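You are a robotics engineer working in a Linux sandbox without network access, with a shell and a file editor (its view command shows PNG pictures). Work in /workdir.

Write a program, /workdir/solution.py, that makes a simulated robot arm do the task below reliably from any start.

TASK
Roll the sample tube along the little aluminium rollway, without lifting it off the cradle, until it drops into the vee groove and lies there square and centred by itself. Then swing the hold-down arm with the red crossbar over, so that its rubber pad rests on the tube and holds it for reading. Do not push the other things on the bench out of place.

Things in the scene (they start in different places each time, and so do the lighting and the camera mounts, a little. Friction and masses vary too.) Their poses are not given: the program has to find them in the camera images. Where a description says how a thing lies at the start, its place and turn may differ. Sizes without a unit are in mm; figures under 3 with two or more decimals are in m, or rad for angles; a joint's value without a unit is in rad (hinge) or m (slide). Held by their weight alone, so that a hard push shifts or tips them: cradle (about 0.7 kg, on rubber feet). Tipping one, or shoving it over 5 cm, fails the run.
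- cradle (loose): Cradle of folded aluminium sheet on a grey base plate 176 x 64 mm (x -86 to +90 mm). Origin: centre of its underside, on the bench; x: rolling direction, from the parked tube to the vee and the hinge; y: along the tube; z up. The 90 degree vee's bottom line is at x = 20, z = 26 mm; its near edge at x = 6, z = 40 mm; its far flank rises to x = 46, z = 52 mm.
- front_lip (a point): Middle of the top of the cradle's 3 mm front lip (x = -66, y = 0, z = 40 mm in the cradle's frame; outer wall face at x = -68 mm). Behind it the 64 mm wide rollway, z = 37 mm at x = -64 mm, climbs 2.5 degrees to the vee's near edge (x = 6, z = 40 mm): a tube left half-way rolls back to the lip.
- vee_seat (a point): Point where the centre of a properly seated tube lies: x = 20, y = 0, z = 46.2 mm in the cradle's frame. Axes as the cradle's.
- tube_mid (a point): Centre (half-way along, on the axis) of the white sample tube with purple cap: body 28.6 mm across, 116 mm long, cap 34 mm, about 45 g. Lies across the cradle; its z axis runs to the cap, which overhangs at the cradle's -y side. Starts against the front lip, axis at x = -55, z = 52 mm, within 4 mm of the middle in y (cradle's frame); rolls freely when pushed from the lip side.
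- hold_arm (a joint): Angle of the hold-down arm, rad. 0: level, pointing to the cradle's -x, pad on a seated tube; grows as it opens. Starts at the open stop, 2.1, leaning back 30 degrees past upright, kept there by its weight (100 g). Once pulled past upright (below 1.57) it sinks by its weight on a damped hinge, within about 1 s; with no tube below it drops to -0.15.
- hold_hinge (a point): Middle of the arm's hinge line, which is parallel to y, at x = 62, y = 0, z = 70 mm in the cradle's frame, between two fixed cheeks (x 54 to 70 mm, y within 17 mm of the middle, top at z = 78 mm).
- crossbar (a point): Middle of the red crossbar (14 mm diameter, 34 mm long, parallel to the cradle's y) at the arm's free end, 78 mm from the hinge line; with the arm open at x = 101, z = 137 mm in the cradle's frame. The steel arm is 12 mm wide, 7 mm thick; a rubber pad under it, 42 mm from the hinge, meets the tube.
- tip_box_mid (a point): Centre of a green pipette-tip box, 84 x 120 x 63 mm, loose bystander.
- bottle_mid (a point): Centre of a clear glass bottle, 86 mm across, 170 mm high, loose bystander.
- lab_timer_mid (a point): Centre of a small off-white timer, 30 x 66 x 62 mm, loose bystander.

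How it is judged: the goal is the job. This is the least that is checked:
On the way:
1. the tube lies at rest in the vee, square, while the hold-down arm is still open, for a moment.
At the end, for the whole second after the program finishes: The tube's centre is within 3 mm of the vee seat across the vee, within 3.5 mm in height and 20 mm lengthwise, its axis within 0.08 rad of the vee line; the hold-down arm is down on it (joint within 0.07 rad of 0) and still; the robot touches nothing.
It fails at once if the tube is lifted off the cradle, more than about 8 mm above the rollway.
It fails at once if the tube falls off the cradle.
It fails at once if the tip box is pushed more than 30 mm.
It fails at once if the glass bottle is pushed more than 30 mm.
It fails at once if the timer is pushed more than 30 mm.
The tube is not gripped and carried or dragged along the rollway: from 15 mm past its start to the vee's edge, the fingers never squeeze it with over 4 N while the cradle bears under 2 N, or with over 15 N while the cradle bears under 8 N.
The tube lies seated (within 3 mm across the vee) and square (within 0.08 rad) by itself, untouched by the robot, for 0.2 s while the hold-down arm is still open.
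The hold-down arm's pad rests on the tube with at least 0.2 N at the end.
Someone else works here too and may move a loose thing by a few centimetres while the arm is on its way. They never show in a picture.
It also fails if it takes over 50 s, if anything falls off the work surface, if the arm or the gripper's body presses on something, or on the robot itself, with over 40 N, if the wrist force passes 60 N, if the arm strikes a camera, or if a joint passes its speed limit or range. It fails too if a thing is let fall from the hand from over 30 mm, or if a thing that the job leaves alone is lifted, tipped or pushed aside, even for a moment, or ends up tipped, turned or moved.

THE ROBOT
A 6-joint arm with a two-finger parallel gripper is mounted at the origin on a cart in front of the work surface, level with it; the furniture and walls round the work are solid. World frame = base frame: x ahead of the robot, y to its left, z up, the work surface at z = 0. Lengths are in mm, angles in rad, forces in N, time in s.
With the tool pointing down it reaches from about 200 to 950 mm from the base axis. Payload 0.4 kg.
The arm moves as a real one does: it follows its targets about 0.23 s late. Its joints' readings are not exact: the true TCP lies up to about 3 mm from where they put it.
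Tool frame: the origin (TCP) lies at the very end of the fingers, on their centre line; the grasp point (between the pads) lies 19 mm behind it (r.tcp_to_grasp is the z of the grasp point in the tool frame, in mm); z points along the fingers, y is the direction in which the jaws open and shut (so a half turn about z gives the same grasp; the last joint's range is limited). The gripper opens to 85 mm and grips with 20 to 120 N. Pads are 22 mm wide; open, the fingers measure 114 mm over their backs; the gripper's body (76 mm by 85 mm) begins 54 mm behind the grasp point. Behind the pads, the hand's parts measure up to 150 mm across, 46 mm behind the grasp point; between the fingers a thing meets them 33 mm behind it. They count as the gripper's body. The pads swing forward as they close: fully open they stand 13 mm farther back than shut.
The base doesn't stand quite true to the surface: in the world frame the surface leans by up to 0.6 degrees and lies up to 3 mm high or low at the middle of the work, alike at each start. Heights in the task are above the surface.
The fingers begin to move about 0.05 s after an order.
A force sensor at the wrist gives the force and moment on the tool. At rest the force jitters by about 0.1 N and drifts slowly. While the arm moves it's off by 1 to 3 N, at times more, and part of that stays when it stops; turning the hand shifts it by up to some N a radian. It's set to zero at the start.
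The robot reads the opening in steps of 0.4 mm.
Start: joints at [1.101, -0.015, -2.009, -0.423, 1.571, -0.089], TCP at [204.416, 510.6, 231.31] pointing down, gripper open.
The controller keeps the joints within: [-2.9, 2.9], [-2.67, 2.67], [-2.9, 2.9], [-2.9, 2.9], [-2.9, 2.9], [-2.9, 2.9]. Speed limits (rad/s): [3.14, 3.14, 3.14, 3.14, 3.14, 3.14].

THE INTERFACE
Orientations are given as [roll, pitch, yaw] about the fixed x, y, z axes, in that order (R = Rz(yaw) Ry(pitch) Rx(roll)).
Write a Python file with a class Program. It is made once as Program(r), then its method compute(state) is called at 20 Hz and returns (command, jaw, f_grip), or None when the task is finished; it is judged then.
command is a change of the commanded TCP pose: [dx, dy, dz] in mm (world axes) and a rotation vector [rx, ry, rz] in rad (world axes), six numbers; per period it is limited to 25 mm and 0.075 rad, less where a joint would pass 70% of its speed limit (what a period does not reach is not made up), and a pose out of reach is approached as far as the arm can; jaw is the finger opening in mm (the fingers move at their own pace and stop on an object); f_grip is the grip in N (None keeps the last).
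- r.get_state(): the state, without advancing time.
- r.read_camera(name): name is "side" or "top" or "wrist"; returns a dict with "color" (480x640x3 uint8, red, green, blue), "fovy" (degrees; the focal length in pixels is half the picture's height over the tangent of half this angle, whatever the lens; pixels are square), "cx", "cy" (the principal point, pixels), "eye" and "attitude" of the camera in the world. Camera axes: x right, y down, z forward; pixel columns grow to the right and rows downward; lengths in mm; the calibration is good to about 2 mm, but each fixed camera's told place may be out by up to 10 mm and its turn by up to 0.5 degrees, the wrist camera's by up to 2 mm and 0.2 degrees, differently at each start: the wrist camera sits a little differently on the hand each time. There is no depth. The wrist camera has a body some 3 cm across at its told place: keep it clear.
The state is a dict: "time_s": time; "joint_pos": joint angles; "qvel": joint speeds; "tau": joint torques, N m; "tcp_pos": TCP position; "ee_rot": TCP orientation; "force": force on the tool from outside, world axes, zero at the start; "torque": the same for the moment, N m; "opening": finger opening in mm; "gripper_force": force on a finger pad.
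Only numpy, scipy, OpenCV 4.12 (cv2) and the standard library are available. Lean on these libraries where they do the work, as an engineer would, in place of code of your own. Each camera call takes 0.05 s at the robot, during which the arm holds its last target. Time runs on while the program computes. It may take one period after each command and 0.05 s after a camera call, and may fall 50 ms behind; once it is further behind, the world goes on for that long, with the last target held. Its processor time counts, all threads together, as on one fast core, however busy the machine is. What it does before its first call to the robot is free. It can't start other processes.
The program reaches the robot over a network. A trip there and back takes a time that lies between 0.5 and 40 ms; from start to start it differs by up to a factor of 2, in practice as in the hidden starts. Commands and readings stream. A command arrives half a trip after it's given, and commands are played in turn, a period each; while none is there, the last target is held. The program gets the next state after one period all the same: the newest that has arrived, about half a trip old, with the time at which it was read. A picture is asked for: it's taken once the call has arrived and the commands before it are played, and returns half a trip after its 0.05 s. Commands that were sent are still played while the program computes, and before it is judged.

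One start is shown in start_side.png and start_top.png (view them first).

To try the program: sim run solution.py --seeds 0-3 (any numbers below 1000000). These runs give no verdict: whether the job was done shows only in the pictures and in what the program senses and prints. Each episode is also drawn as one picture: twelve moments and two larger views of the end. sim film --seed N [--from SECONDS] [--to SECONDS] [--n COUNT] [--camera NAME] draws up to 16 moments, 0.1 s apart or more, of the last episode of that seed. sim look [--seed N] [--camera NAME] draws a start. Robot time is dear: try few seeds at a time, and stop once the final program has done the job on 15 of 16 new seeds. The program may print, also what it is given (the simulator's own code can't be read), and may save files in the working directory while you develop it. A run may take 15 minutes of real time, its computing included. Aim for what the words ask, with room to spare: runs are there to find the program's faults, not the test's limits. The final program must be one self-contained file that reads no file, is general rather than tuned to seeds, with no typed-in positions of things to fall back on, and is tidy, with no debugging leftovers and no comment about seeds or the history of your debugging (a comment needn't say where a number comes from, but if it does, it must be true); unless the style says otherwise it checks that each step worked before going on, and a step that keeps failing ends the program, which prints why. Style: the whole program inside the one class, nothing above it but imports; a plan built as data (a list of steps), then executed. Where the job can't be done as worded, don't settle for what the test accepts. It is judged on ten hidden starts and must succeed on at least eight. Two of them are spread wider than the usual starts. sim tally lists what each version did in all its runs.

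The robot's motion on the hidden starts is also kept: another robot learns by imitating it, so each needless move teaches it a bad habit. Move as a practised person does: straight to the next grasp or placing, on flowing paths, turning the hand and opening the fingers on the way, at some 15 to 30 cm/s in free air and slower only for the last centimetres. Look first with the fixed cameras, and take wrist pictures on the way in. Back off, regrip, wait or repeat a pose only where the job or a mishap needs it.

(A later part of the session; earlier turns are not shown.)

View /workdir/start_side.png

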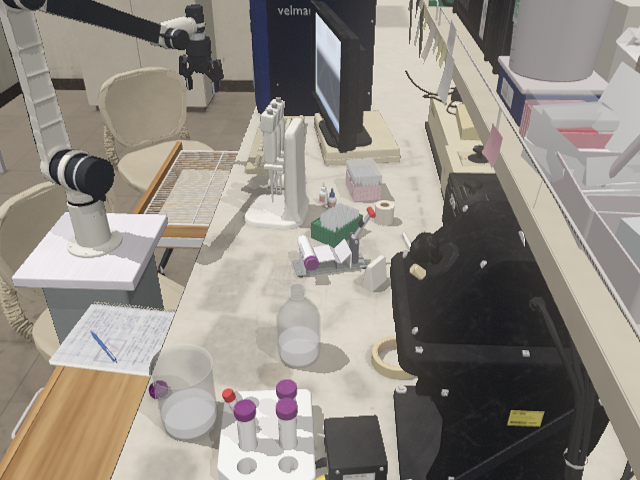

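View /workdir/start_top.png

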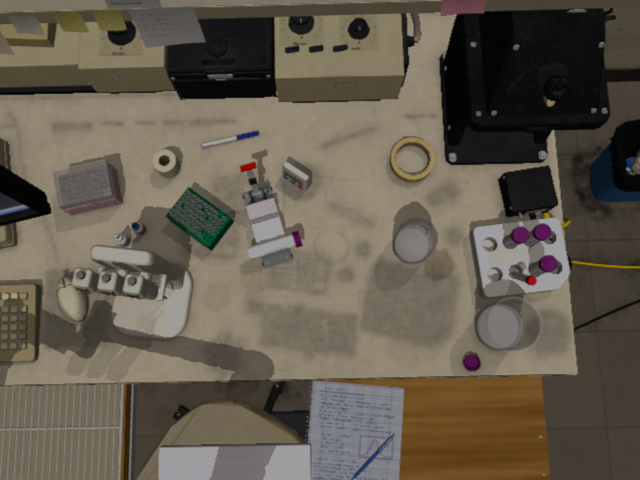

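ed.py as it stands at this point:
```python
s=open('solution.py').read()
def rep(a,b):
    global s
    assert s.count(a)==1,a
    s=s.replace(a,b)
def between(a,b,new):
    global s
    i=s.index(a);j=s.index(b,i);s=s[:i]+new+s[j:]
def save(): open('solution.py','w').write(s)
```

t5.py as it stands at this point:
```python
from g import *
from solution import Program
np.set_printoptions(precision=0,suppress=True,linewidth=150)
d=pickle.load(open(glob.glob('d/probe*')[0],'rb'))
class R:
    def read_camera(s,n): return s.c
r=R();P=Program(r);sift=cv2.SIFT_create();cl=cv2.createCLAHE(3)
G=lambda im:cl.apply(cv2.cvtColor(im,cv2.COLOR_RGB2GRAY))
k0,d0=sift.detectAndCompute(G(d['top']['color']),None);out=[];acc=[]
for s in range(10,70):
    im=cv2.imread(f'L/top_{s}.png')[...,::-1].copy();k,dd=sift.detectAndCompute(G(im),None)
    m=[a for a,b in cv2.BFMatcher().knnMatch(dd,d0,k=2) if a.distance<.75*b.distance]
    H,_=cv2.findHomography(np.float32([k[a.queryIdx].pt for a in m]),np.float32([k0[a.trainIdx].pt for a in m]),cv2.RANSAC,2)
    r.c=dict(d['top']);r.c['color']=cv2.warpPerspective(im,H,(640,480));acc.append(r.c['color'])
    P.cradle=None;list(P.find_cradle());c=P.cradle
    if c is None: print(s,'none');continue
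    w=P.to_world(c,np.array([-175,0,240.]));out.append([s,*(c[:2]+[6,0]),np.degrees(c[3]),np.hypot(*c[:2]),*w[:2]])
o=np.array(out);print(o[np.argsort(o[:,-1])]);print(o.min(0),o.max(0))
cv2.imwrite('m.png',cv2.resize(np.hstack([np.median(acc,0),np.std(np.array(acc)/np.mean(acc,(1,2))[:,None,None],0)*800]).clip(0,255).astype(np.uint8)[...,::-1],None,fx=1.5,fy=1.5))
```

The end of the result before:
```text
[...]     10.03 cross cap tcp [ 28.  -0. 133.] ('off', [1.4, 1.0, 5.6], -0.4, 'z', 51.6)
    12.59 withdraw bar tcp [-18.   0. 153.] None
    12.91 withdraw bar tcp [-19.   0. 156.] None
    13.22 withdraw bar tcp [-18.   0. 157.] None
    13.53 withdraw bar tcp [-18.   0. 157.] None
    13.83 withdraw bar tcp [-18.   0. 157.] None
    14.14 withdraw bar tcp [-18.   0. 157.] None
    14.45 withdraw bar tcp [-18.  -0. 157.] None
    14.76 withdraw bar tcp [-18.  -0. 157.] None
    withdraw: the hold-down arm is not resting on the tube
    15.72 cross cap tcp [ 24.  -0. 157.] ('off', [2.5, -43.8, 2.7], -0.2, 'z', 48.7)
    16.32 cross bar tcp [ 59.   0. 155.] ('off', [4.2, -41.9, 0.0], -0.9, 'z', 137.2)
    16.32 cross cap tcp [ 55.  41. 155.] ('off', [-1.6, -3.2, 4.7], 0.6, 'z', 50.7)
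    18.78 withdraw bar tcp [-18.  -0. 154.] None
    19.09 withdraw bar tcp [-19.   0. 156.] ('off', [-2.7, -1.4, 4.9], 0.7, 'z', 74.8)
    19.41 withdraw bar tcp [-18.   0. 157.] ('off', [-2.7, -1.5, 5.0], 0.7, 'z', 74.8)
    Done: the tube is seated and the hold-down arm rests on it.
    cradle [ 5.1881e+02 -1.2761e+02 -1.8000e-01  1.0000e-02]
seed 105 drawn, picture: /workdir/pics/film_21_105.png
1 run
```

```bash
cd /workdir; cat solution.py; awk 'length>120{print FILENAME": "FNR": "length}' solution.py
```

```text
import cv2
import numpy as np
from scipy.interpolate import BSpline
from scipy.optimize import least_squares
from scipy.spatial.transform import Rotation


class Program:
    """Rolls the tube into the vee with one fingertip, then hooks the hold-down arm over with the other.

    The jaws open along the rolling direction. A rubber pad pushing at the height of the tube's axis
    would stop it turning and make it skid, so the hand leans back and pushes from below the axis.

    Poses of things are (x, y, z, yaw) in the world; paths are given in the cradle's frame.
    Lengths are in mm, angles in rad.
    """

    # The robot.
    PERIOD = 0.05
    HOME = np.array([204.416, 510.6, 231.31])  # the commanded TCP position at the start
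    MAX_STEP, MAX_TURN = 24.0, 0.072  # per period
    TURN_RATES = np.array([1.2, 0.5])  # of yaw and lean, per second
    ACCELERATION = 450.0
    JAW_ROLL, JAW_HOOK = 44.0, 76.0
    SETBACK = {JAW_ROLL: 2.3, JAW_HOOK: 9.7}  # how far the fingertips stand behind the TCP
    GRIP = 20.0
    SCRAPE_FORCE, BUMP_FORCE = 4.0, 10.0
    ATTEMPTS = 3

    # The cradle, in its own frame.
    CAP_PARKED = np.array([-55.0, -50.5, 51.8])
    CAP_SEATED = np.array([20.0, -50.5, 46.2])
    HINGE = np.array([62.0, 0.0, 70.0])
    ARM_LENGTH, ARM_OPEN = 78.0, 2.1
    BAR_RADIUS = 7.0

    # The coloured cylinders, both along the cradle's y: hue bands, least saturation, range of tint across
    # the edge, area seen from above, and the outline as it shows in pictures: straight sides (radius,
    # from y, to y) and free end faces (radius, y). A finger may hide the far half of the open crossbar.
    CAP = dict(hues=[(135, 172)], saturation=70, tint=(0.03, 0.11), area=34 * 15,
               side=(17.13, -5.0, 6.0), ends=[(16.5, -7.5)])
    BAR = dict(hues=[(0, 8), (173, 180)], saturation=115, tint=(0.06, 0.22), area=34 * 14,
               side=(6.8, -14.0, 14.0), ends=[(6.3, -16.4), (6.3, 16.4)])
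    HALF_BAR = dict(BAR, side=(6.8, -14.0, 2.0), ends=[(6.3, -16.4)])
    # Rounds of the outline fit: image, reach in pixels, freedom in height.
    PASSES = [("tint", 18, 2.0), ("tint", 7, 5.0), ("color", 3.5, 10.0), ("color", 2, 10.0)]

    def __init__(self, r):
        self.r = r
        self.state = None
        self.position = self.angles = None  # the commanded TCP position and (yaw, lean)
        self.jaw = self.JAW_ROLL
        self.speed = 0.0
        self.lift = 0.0  # added to the paths' height once the finger has scraped
        self.cradle = None  # best estimate of the cradle's pose
        self.frame = None  # the pose that paths are laid on; it glides towards the estimate
        self.search = 100.0  # how far from its expected place the parked tube is looked for
        self.cap = None  # the cap's pose, if the current step has seen it
        self.commands = self.execute(self.make_plan())

    def compute(self, state):
        self.state = state
        command = next(self.commands, None)
        return None if command is None else (command, self.jaw, self.GRIP)

    # ------------------------------------------------------------------ plan

    def make_plan(self):
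        """The steps, each with some of these keys:
        path: control points of the TCP's curve (lead_in gives more ahead of them); speed, exit: top and final speed;
        jaw, lean: the hand's shape; looks: wrist pictures, by their distance from the path's end;
        slack: a larger correction from the last picture is made before going on;
        skims: passes close over the cradle, so stops at a light touch and goes higher next time;
        check: what must hold afterwards; recover, resume: where to go if not, and the step to go on from."""
        lean = 0.54

        def pusher(x, z):
            return self.tcp_for(x, z, -1, self.JAW_ROLL, lean)

        def hook(x, z):
            return self.tcp_for(x, z, 1, self.JAW_HOOK, 0.0)

        # The pusher's heel, 4 mm below its tip, passes 3 to 4 mm above the lip and the rollway.
        rollway = [pusher(-58, 48.2), pusher(-48, 44.8), pusher(2, 47.7)]
        arc = [hook(x + self.BAR_RADIUS, z - 10)
               for x, _, z in map(self.bar_at, np.linspace(self.ARM_OPEN, 1.15, 6))]
        roll_again = dict(recover=[pusher(-80, 190)], resume="approach")
        hook_again = dict(recover=[hook(40, 170)], resume="cross")
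        return [
            dict(name="survey", check=self.find_cradle),
            dict(name="approach", lead_in=self.lane, path=[pusher(-94, 160), pusher(-88, 85)], speed=280, exit=110,
                 jaw=self.JAW_ROLL, lean=lean, looks=[(60, self.spot_tube), (1, self.track_tube)],
                 check=self.tube_sighted, **roll_again),
            dict(name="lower", path=[pusher(-86, 53)], speed=110, exit=45, **roll_again),
            dict(name="land", path=[pusher(-85.5, 48), pusher(-77, 48)], speed=45, exit=35,
                 looks=[(1, self.track_tube)], slack=4, check=self.tube_sighted, **roll_again),
            dict(name="roll", path=rollway, speed=60, exit=0, skims=True, check=self.stroke_finished, **roll_again),
            dict(name="rise", path=[pusher(0, 70), hook(52, 125)], speed=150, exit=150, lean=0.28, **roll_again),
            dict(name="cross", path=[hook(60, 160), hook(98, 163)], speed=150, exit=110,
                 jaw=self.JAW_HOOK, lean=0.08, looks=[(1, self.view_vee)], check=self.tube_seated, **roll_again),
            dict(name="hook", path=[hook(122, 164), hook(123, 127), hook(114, 127)], speed=130, exit=50,
                 lean=0.0, **hook_again),
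            dict(name="swing", path=arc, speed=110, exit=100, **hook_again),
            dict(name="withdraw", path=[hook(26, 130), hook(20, 165)], speed=120, exit=0,
                 check=self.arm_down, **hook_again),
        ]

    def tcp_for(self, x, z, side, jaw, lean):
        """Where the TCP is when the tip of the front (side 1) or rear (side -1) pad is at x, z."""
        forward = np.array([np.cos(lean), 0.0, np.sin(lean)])
        down = np.array([np.sin(lean), 0.0, -np.cos(lean)])
        return np.array([x, 0.0, z]) - side * jaw / 2 * forward + self.SETBACK[jaw] * down

    def bar_at(self, angle):
        return self.HINGE + self.ARM_LENGTH * np.array([-np.cos(angle), 0.0, np.sin(angle)])

    def lane(self, goal):
        """World points that bring the hand round along the bench's front edge, clear of tall things."""
        if np.linalg.norm(goal - self.position) < 300:
            return []
        front = min(290.0, goal[0] - 30)
        return [(front - 20, 100.0, self.HOME[2]),
                (max(goal[0] - 200, front), min(goal[1] + 60, -20.0), self.HOME[2])]

    def execute(self, plan):
        self.position = self.HOME.copy()
        self.angles = np.array([self.state["ee_rot"][2], 0.0])
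        names = [step["name"] for step in plan]
        failures = dict.fromkeys(names, 0)
        index = 0
        while index < len(plan):
            step = plan[index]
            self.cap = None
            fault = (yield from self.move(step)) if "path" in step else None
            if fault is None and "check" in step:
                fault = yield from step["check"]()
            if fault is None:
                index += 1
                continue
            failures[step["name"]] += 1
            print(f"{step['name']}: {fault}")
            if failures[step["name"]] == self.ATTEMPTS:
                print(f"Giving up: '{step['name']}' failed {self.ATTEMPTS} times.")
                return
            if "recover" in step:
                yield from self.recover(step["recover"])
            index = names.index(step.get("resume", step["name"]))
        print("Done: the tube is seated and the hold-down arm rests on it.")

    # ------------------------------------------------------------------ checks

    def find_cradle(self):
        """Pairs a red crossbar with a purple cap at the right distance in the top picture."""
        cam = self.picture("top")
        bar_open = self.bar_at(self.ARM_OPEN)
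        due = (bar_open - self.CAP_PARKED)[:2]
        pairs = []
        for bar, bar_size in self.blobs(cam, self.BAR, bar_open[2]):
            for cap, cap_size in self.blobs(cam, self.CAP, self.CAP_PARKED[2]):
                span = (bar - cap)[:2]
                misfit = np.hypot((np.linalg.norm(span) - np.linalg.norm(due)) / 6,
                                  np.hypot(np.log(bar_size / 0.9), np.log(cap_size / 0.85)) / 0.2)
                yaw = np.arctan2(span[1], span[0]) - np.arctan2(due[1], due[0])
                pairs.append((misfit, self.cradle_from(np.append(bar, yaw), bar_open)))
        misfit, cradle = min(pairs, key=lambda pair: pair[0], default=(np.inf, None))
        if misfit > 4.5:
            yield from self.hold(0.3)
            return "no cradle in the top picture"
        self.cradle, self.frame = cradle, cradle.copy()

    def tube_sighted(self):
        if self.cap is None:
            yield from self.hold(0.4)
            self.track_tube()
        if self.cap is None:
            return "the wrist camera does not see the tube at the lip"

    def stroke_finished(self):
        """The arm lags its targets: lets the fingertip get past the vee's edge before it is lifted."""
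        for _ in range(20):
            if np.linalg.norm(self.state["tcp_pos"] - self.position) < 7.0:
                return None
            yield from self.hold(self.PERIOD)
        return "the finger did not get to the vee"

    def tube_seated(self):
        """In doubt, looks again at rest and finds the cradle anew by its crossbar: it may have been moved."""
        if self.seat_fault():
            yield from self.hold(0.5)
            cam, bar_open = self.picture("wrist"), self.bar_at(self.ARM_OPEN)
            bar = self.locate(cam, self.HALF_BAR, bar_open, 60.0, height_known=True)
            if bar is not None:
                self.cradle = self.cradle_from(bar, bar_open)
            self.cap = self.locate(cam, self.CAP, self.CAP_SEATED, 100.0)
        return self.seat_fault()

    def seat_fault(self):
        if self.cap is None:
            return "the wrist camera does not see the tube in the vee"
        off = self.to_local(self.cradle, self.cap[:3]) - self.CAP_SEATED
        skew = self.cap[3] - self.cradle[3]
        if abs(off[0] + self.CAP_SEATED[1] * skew) > 5 or abs(off[1]) > 15 or abs(skew) > 0.08:
            return f"the tube is {np.round(off, 1)} mm and {skew:.2f} rad off its seat"

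    def arm_down(self):
        """Watches the crossbar until it is level with the hinge and has stopped sinking."""
        level, before = self.bar_at(0.0), None
        for _ in range(8):
            yield from self.hold(0.25)
            bar = self.locate(self.picture("wrist"), self.BAR, level, 60.0)
            now = None if bar is None else self.to_local(self.cradle, bar[:3])
            if now is not None and before is not None:
                if np.linalg.norm(now - before) < 2.5 and abs(now[2] - level[2]) < 6.0:
                    return None
            before = now
        return "the hold-down arm is not resting on the tube"

    def track_tube(self, height_known=False):
        """Takes the cradle's pose from the tube parked against its lip."""
        self.cap = self.locate(self.picture("wrist"), self.CAP, self.CAP_PARKED, self.search, height_known)
        if self.cap is not None:
            self.cradle = self.cradle_from(self.cap, self.CAP_PARKED)
            self.search = 55.0  # from now on a tube in the vee is not taken for a parked one

    def spot_tube(self):
        """As track_tube, from a fast-moving hand: the picture is too blurred to tell the height."""
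        self.track_tube(height_known=True)

    def view_vee(self):
        self.cap = self.locate(self.picture("wrist"), self.CAP, self.CAP_SEATED, 100.0)

    # ------------------------------------------------------------------ motion

    @staticmethod
    def attitude(yaw, lean):
        return Rotation.from_euler("xyz", [np.pi + lean, 0.0, yaw])

    def hold(self, seconds):
        self.speed = 0.0
        for _ in range(round(seconds / self.PERIOD)):
            yield np.zeros(6)

    def command(self, position, angles):
        """The change of the commanded pose that leads towards the given one."""
        shift, swing = position - self.position, angles - self.angles
        shift *= self.MAX_STEP / max(np.linalg.norm(shift), self.MAX_STEP)
        swing *= self.MAX_TURN / max(np.linalg.norm(swing), self.MAX_TURN)
        before = self.attitude(*self.angles)
        self.position, self.angles = self.position + shift, self.angles + swing
        return np.concatenate([shift, (self.attitude(*self.angles) * before.inv()).as_rotvec()])

    def curve(self, controls, top_speed, exit_speed):
        """A B-spline in the cradle's frame as points, their distances along it and the highest speed at each."""
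        degree = min(3, len(controls) - 1)
        knots = np.r_[np.zeros(degree), np.linspace(0, 1, len(controls) - degree + 1), np.ones(degree)]
        spline = BSpline(knots, np.array(controls, float), degree)
        u = np.linspace(0, 1, 150)
        points, tangent = spline(u), spline(u, 1)
        along = np.r_[0, np.cumsum(np.linalg.norm(np.diff(points, axis=0), axis=1))]
        bend = np.linalg.norm(np.cross(tangent, spline(u, 2)), axis=1) / (np.linalg.norm(tangent, axis=1) ** 3 + 1e-9)
        folded = np.interp(np.hypot(*self.frame[:2]), [430, 580], [100, 240])  # low and near, the joints run fast
        top_speed = np.where(points[:, 2] < 215, min(top_speed, folded), top_speed)
        squared = np.minimum(top_speed ** 2, self.ACCELERATION / (bend + 1e-9))
        squared[-1] = exit_speed ** 2
        braking = 2 * self.ACCELERATION * along
        return points, along, np.sqrt(np.minimum.accumulate((squared + braking)[::-1])[::-1] - braking + 1e-6)

    def move(self, step):
        """Follows a step's path, looking on the way. Returns a fault or None."""
        lead_in = step["lead_in"](self.to_world(self.frame, step["path"][-1])) if "lead_in" in step else []
        controls = [*self.to_local(self.frame, np.array([self.position, *lead_in])), *step["path"]]
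        points, along, limit = self.curve(controls, step["speed"], step["exit"])
        length, looks = along[-1], list(step.get("looks", []))
        first = self.angles - [self.frame[3], 0.0]
        last = np.array([-np.pi / 2, step.get("lean", first[1])])
        spans = np.array([(0.0, 0.92 * length), (max(0.0, length - 330.0), length)])  # of the turn and of the lean
        limit = np.minimum(limit, np.min(self.TURN_RATES * np.ptp(spans, axis=1) / (np.abs(last - first) + 1e-9)))
        self.jaw = step.get("jaw", self.jaw)
        force_before = np.array(self.state["force"])
        done = 0.0
        while done < length:
            force = np.linalg.norm(self.state["force"] - force_before)
            if step.get("skims") and force > self.SCRAPE_FORCE:
                self.lift += 2.0
                return "the finger scraped the cradle"
            if force > self.BUMP_FORCE and not step.get("leaving"):
                return "the hand ran into something"
            periods = 1.0
            if looks and length - done <= looks[0][0] + 1.3 * self.speed * self.PERIOD:
                _, look = looks.pop(0)
                look()
                periods = 1.4  # makes up part of the time for which the target was held
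            gain = self.ACCELERATION * self.PERIOD
            self.speed = max(min(self.speed + gain, np.interp(done, along, limit)), gain)
            if self.glide() > step.get("slack", 12) and not looks:
                self.speed = 0.0
            done += self.speed * self.PERIOD * periods
            if length - done < 0.3 * self.speed * self.PERIOD:
                done = length
            point = np.array([np.interp(done, along, points[:, i]) for i in range(3)])
            turned = np.array([np.interp(done, span, [0, 1]) for span in spans])
            yield self.command(self.to_world(self.frame, point), first + turned * (last - first) + [self.frame[3], 0.0])

    def glide(self):
        """Moves the paths' frame towards the newest estimate. Returns the distance left."""
        gap = self.cradle + [0.0, 0.0, self.lift, 0.0] - self.frame
        distance = np.linalg.norm(gap * [1, 1, 1, 100])
        self.frame = self.frame + gap * min(0.4, 6.0 / max(distance, 1e-9))
        return distance

    def recover(self, path):
        """Stops where the hand is, goes straight up, then along the path."""
        stop = np.array(self.state["tcp_pos"])
        while np.linalg.norm(stop - self.position) > 1.0:
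            yield self.command(stop, self.angles)
        self.speed = 0.0
        here = self.to_local(self.frame, stop)
        above = (here[0], here[1], max(here[2], path[0][2]))
        yield from self.move(dict(path=[above, above, *path], speed=180, exit=0, leaving=True))

    # ------------------------------------------------------------------ geometry

    @staticmethod
    def turn(yaw):
        c, s = np.cos(yaw), np.sin(yaw)
        return np.array([[c, -s, 0.0], [s, c, 0.0], [0.0, 0.0, 1.0]])

    def to_world(self, pose, points):
        return pose[:3] + points @ self.turn(pose[3]).T

    def to_local(self, pose, points):
        return (points - pose[:3]) @ self.turn(pose[3])

    def cradle_from(self, pose, place):
        """The cradle's pose, given the pose of a thing and that thing's place on the cradle."""
        return np.append(self.to_world(pose, -place), pose[3])

    # ------------------------------------------------------------------ vision

    def picture(self, name):
        cam = dict(self.r.read_camera(name))
        cam["R"] = Rotation.from_euler("xyz", cam["attitude"]).as_matrix()
        cam["f"] = cam["color"].shape[0] / 2 / np.tan(np.radians(cam["fovy"]) / 2)
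        cam["centre"] = np.array([cam["cx"], cam["cy"]])
        cam["hsv"] = cv2.cvtColor(cam["color"], cv2.COLOR_RGB2HSV)
        # Red and purple both lack green. Unlike saturation, this holds up in shade and haze.
        smooth = cv2.blur(cam["color"].astype(np.float32), (3, 3))
        lack = cv2.transform(smooth, np.float32([[1, -2, 1]])) / (cv2.transform(smooth, np.float32([[1, 1, 1]])) + 40)
        cam["tint"] = lack - np.median(lack[::8, ::8])
        return cam

    @staticmethod
    def project(cam, points):
        q = (points - cam["eye"]) @ cam["R"]
        return q[..., :2] / q[..., 2:] * cam["f"] + cam["centre"]

    @staticmethod
    def blobs(cam, thing, height):
        """Patches of the thing's colour as (place at that height, size over the due size).
        Patches cut by the picture's border are left out."""
        mask = np.bitwise_or.reduce([cv2.inRange(cam["hsv"], (low, thing["saturation"], 18), (high, 255, 255))
                                     for low, high in thing["hues"]])
        mask = cv2.morphologyEx(mask, cv2.MORPH_OPEN, np.ones((3, 3), np.uint8))
        _, _, stats, centres = cv2.connectedComponentsWithStats(mask)
        found = []
        for (left, top, width, tall, area), centre in zip(stats[1:], centres[1:]):
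            ray = cam["R"] @ np.append((centre - cam["centre"]) / cam["f"], 1.0)
            depth = (height - cam["eye"][2]) / ray[2]
            size = area * (depth / cam["f"]) ** 2 / thing["area"]
            whole = min(left, top, mask.shape[1] - left - width, mask.shape[0] - top - tall) > 0
            if whole and depth > 0 and 0.4 < size < 2.2:
                found.append((cam["eye"] + depth * ray, size))
        return found

    @staticmethod
    def outline(thing, eye, count=14):
        """Points on a cylinder's outline seen from eye, and their outward normals, in its own frame."""
        points, normals = [], []
        facing = np.arctan2(eye[2], eye[0])
        radius, y0, y1 = thing["side"]
        for angle in facing + np.array([-1, 1]) * np.arccos(radius / np.hypot(eye[0], eye[2])):
            normal = np.array([np.cos(angle), 0.0, np.sin(angle)])
            points.append(radius * normal + np.outer(np.linspace(y0, y1, count), [0, 1, 0]))
            normals.append(np.tile(normal, (count, 1)))
        for radius, y in thing["ends"]:
            face_seen = (eye[1] - y) * y > 0
            angle = facing + np.pi * face_seen + np.linspace(-0.9, 0.9, count)
            points.append(np.c_[radius * np.cos(angle), np.full(count, y), radius * np.sin(angle)])
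            normals.append(np.tile([0.0, np.sign(y), 0.0], (count, 1)))
        return np.vstack(points), np.vstack(normals)

    def snap(self, cam, image, thing, pose, reach, height_sigma):
        """Fits the outline to the strongest edges within reach pixels.
        Returns the pose and by how many pixels each point of the two sides misses its edge."""
        points, normals = self.outline(thing, self.to_local(pose, cam["eye"]))
        pixels = self.project(cam, self.to_world(pose, points))
        across = self.project(cam, self.to_world(pose, points + 0.1 * normals)) - pixels
        across /= np.linalg.norm(across, axis=1, keepdims=True)
        offsets = np.arange(-reach, reach + 0.1, 0.5)
        grid = (pixels[:, None] + offsets[:, None] * across[:, None]).astype(np.float32)
        profile = np.atleast_3d(cv2.remap(image, grid, None, cv2.INTER_LINEAR, borderMode=cv2.BORDER_REPLICATE))
        slope = np.linalg.norm(np.gradient(profile.astype(float), axis=1), axis=2)
        weight = slope ** 2 * (np.abs(offsets - offsets[slope.argmax(axis=1), None]) <= 1.0) + 1e-9
        edges = pixels + across * ((weight @ offsets) / weight.sum(axis=1))[:, None]
        trust = np.clip((slope.max(axis=1) - 2.0) / 8.0, 0.0, 1.0)

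        def misses(p):
            return np.sum((self.project(cam, self.to_world(p, points)) - edges) * across, axis=1)

        def residuals(p):
            return np.append(trust * misses(p), (p - pose) / [50.0, 50.0, height_sigma, 1.0])

        fitted = least_squares(residuals, pose, loss="soft_l1", f_scale=0.4, x_scale=[1, 1, 3, 0.02],
                               ftol=1e-3, max_nfev=8).x
        return fitted, np.where(trust > 0, np.abs(misses(fitted)), np.inf)[normals[:, 1] == 0]

    def locate(self, cam, thing, place, within, height_known=False):
        """World pose of the thing that is expected near this place on the cradle, or None.
        Unless it is known, its height comes from its size in the picture."""
        expected = self.to_world(self.cradle, place)
        images = dict(color=cam["color"], tint=1000 * np.clip(cam["tint"], *thing["tint"]))
        centres = [centre for centre, _ in self.blobs(cam, thing, expected[2])]
        for centre in sorted(centres, key=lambda c: np.linalg.norm(c - expected)):
            if np.linalg.norm(centre - expected) > within:
                break
            pose = np.append(centre, self.cradle[3])
            for image, reach, height_sigma in self.PASSES:
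                pose, misses = self.snap(cam, images[image], thing, pose, reach, 0.02 if height_known else height_sigma)
            tolerance = 1.0 if thing is self.CAP and not height_known else 2.0  # the finger's height hangs on the cap
            if np.mean(misses < tolerance) > 0.7 and abs(pose[2] - expected[2]) < 12:
                return pose
        return None
```

```bash
cd /workdir; python3 - <<'E'
from ed import *
rep('''            self.search = 55.0  # from now on a tube in the vee is not taken for a parked one
''','')
rep('''            return "the wrist camera does not see the tube at the lip"
''','''            return "the wrist camera does not see the tube at the lip"
        self.search = 55.0  # from now on a tube in the vee is not taken for a parked one
''')
save()
E
python3 t5.py | grep -c none; sim run solution.py --seeds 200-207
```

```text
0
seed 200: ran (10.97 s)
  peaks (forces smoothed over 0.04 s; joint_speed as a share of its limit): {'wrist_N': 1.66, 'joint_speed': 0.48}
  printed:
    Done: the tube is seated and the hold-down arm rests on it.
seed 201: ran (10.99 s)
  peaks (forces smoothed over 0.04 s; joint_speed as a share of its limit): {'wrist_N': 2.38, 'joint_speed': 0.46}
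  printed:
    Done: the tube is seated and the hold-down arm rests on it.
seed 202: ran (10.68 s)
  peaks (forces smoothed over 0.04 s; joint_speed as a share of its limit): {'wrist_N': 2.04, 'joint_speed': 0.48}
  printed:
    Done: the tube is seated and the hold-down arm rests on it.
seed 203: ran (10.88 s)
  peaks (forces smoothed over 0.04 s; joint_speed as a share of its limit): {'wrist_N': 1.65, 'joint_speed': 0.41}
  printed:
    Done: the tube is seated and the hold-down arm rests on it.
seed 204: ran (10.98 s)
  peaks (forces smoothed over 0.04 s; joint_speed as a share of its limit): {'wrist_N': 1.77, 'joint_speed': 0.43}
  printed:
    Done: the tube is seated and the hold-down arm rests on it.
seed 205: ran (10.78 s)
  peaks (forces smoothed over 0.04 s; joint_speed as a share of its limit): {'wrist_N': 2.11, 'joint_speed': 0.42}
  printed:
    Done: the tube is seated and the hold-down arm rests on it.
seed 206: ran (10.78 s)
  peaks (forces smoothed over 0.04 s; joint_speed as a share of its limit): {'wrist_N': 1.71, 'joint_speed': 0.46}
  printed:
    Done: the tube is seated and the hold-down arm rests on it.
seed 207: ran (11.2 s)
  peaks (forces smoothed over 0.04 s; joint_speed as a share of its limit): {'wrist_N': 2.14, 'joint_speed': 0.41}
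  printed:
    Done: the tube is seated and the hold-down arm rests on it.
seed 200 drawn, picture: /workdir/pics/film_29_200.png
seed 201 drawn, picture: /workdir/pics/film_29_201.png
seed 202 drawn, picture: /workdir/pics/film_29_202.png
seed 203 drawn, picture: /workdir/pics/film_29_203.png
seed 204 drawn, picture: /workdir/pics/film_29_204.png
seed 205 drawn, picture: /workdir/pics/film_29_205.png
seed 206 drawn, picture: /workdir/pics/film_29_206.png
seed 207 drawn, picture: /workdir/pics/film_29_207.png
8 run
```

```bash
cd /workdir; sim run solution.py --seeds 208-215 | grep -v drawn; sim tally | tail -4; python3 -c "
import cv2,glob,numpy as np
T=[]
for s in range(200,216):
    im=cv2.imread(glob.glob(f'pics/film_*_{s}.png')[0]);w=im[735:1035,60:440].copy()
    a=cv2.resize(im[100:200,110:205],(142,150));b=cv2.resize(im[550:650,1010:1105],(142,150))
    t=np.hstack([w,np.vstack([a,b])]);cv2.putText(t,str(s),(4,20),0,.7,(255,0,0),2);T.append(t)
cv2.imwrite('m.png',np.vstack([np.hstack(T[i:i+4]) for i in range(0,16,4)]))"
```

View /workdir/m.png

```text
seed 208: ran (10.88 s)
  peaks (forces smoothed over 0.04 s; joint_speed as a share of its limit): {'wrist_N': 2.35, 'joint_speed': 0.44}
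  printed:
    Done: the tube is seated and the hold-down arm rests on it.
seed 209: ran (10.74 s)
  peaks (forces smoothed over 0.04 s; joint_speed as a share of its limit): {'wrist_N': 1.93, 'joint_speed': 0.43}
  printed:
    Done: the tube is seated and the hold-down arm rests on it.
seed 210: ran (11.19 s)
  peaks (forces smoothed over 0.04 s; joint_speed as a share of its limit): {'wrist_N': 2.04, 'joint_speed': 0.37}
  printed:
    Done: the tube is seated and the hold-down arm rests on it.
seed 211: ran (11.12 s)
  peaks (forces smoothed over 0.04 s; joint_speed as a share of its limit): {'wrist_N': 1.75, 'joint_speed': 0.4}
  printed:
    Done: the tube is seated and the hold-down arm rests on it.
seed 212: ran (11.27 s)
  peaks (forces smoothed over 0.04 s; joint_speed as a share of its limit): {'wrist_N': 1.77, 'joint_speed': 0.38}
  printed:
    Done: the tube is seated and the hold-down arm rests on it.
seed 213: ran (10.77 s)
  peaks (forces smoothed over 0.04 s; joint_speed as a share of its limit): {'wrist_N': 2.48, 'joint_speed': 0.48}
  printed:
    Done: the tube is seated and the hold-down arm rests on it.
seed 214: ran (11.08 s)
  peaks (forces smoothed over 0.04 s; joint_speed as a share of its limit): {'wrist_N': 1.78, 'joint_speed': 0.46}
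  printed:
    Done: the tube is seated and the hold-down arm rests on it.
seed 215: ran (11.48 s)
  peaks (forces smoothed over 0.04 s; joint_speed as a share of its limit): {'wrist_N': 1.63, 'joint_speed': 0.32}
  printed:
    Done: the tube is seated and the hold-down arm rests on it.
8 run
version 10, dbg.py: 1 runs, on seeds 5; peak wrist force 2 N, highest fall 1 mm, largest shift of a thing to be left alone 0 mm
version 11, dbg.py: 1 runs, on seeds 105; peak wrist force 9 N, highest fall 2 mm, largest shift of a thing to be left alone 0 mm
version 12, dbg.py: 1 runs, on seeds 105; peak wrist force 9 N, highest fall 1 mm, largest shift of a thing to be left alone 0 mm
version 13, solution.py as it stands: 16 runs, on seeds 200-215; peak wrist force 2 N, highest fall 2 mm, largest shift of a thing to be left alone 0 mm
```

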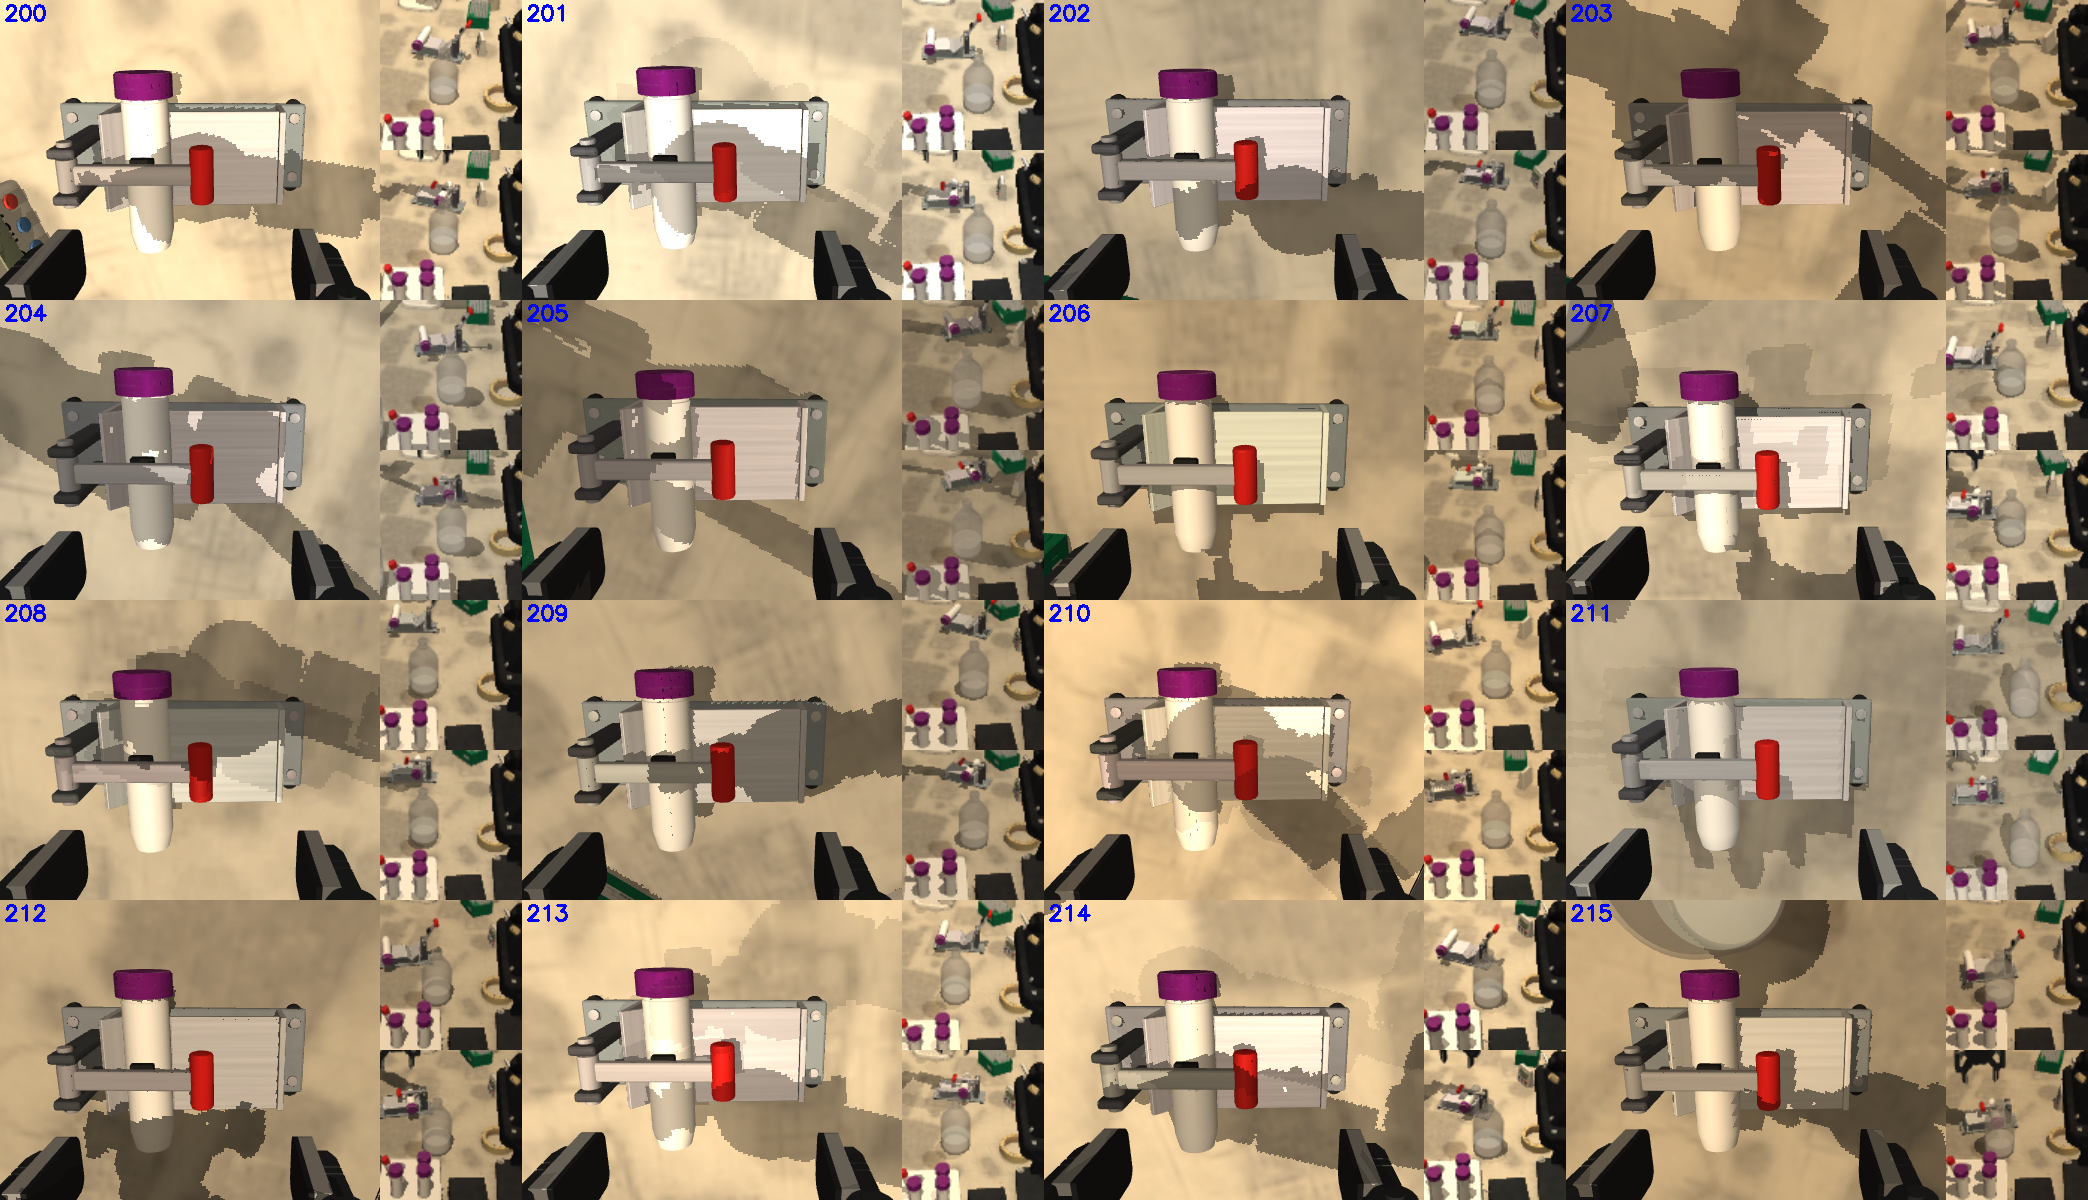

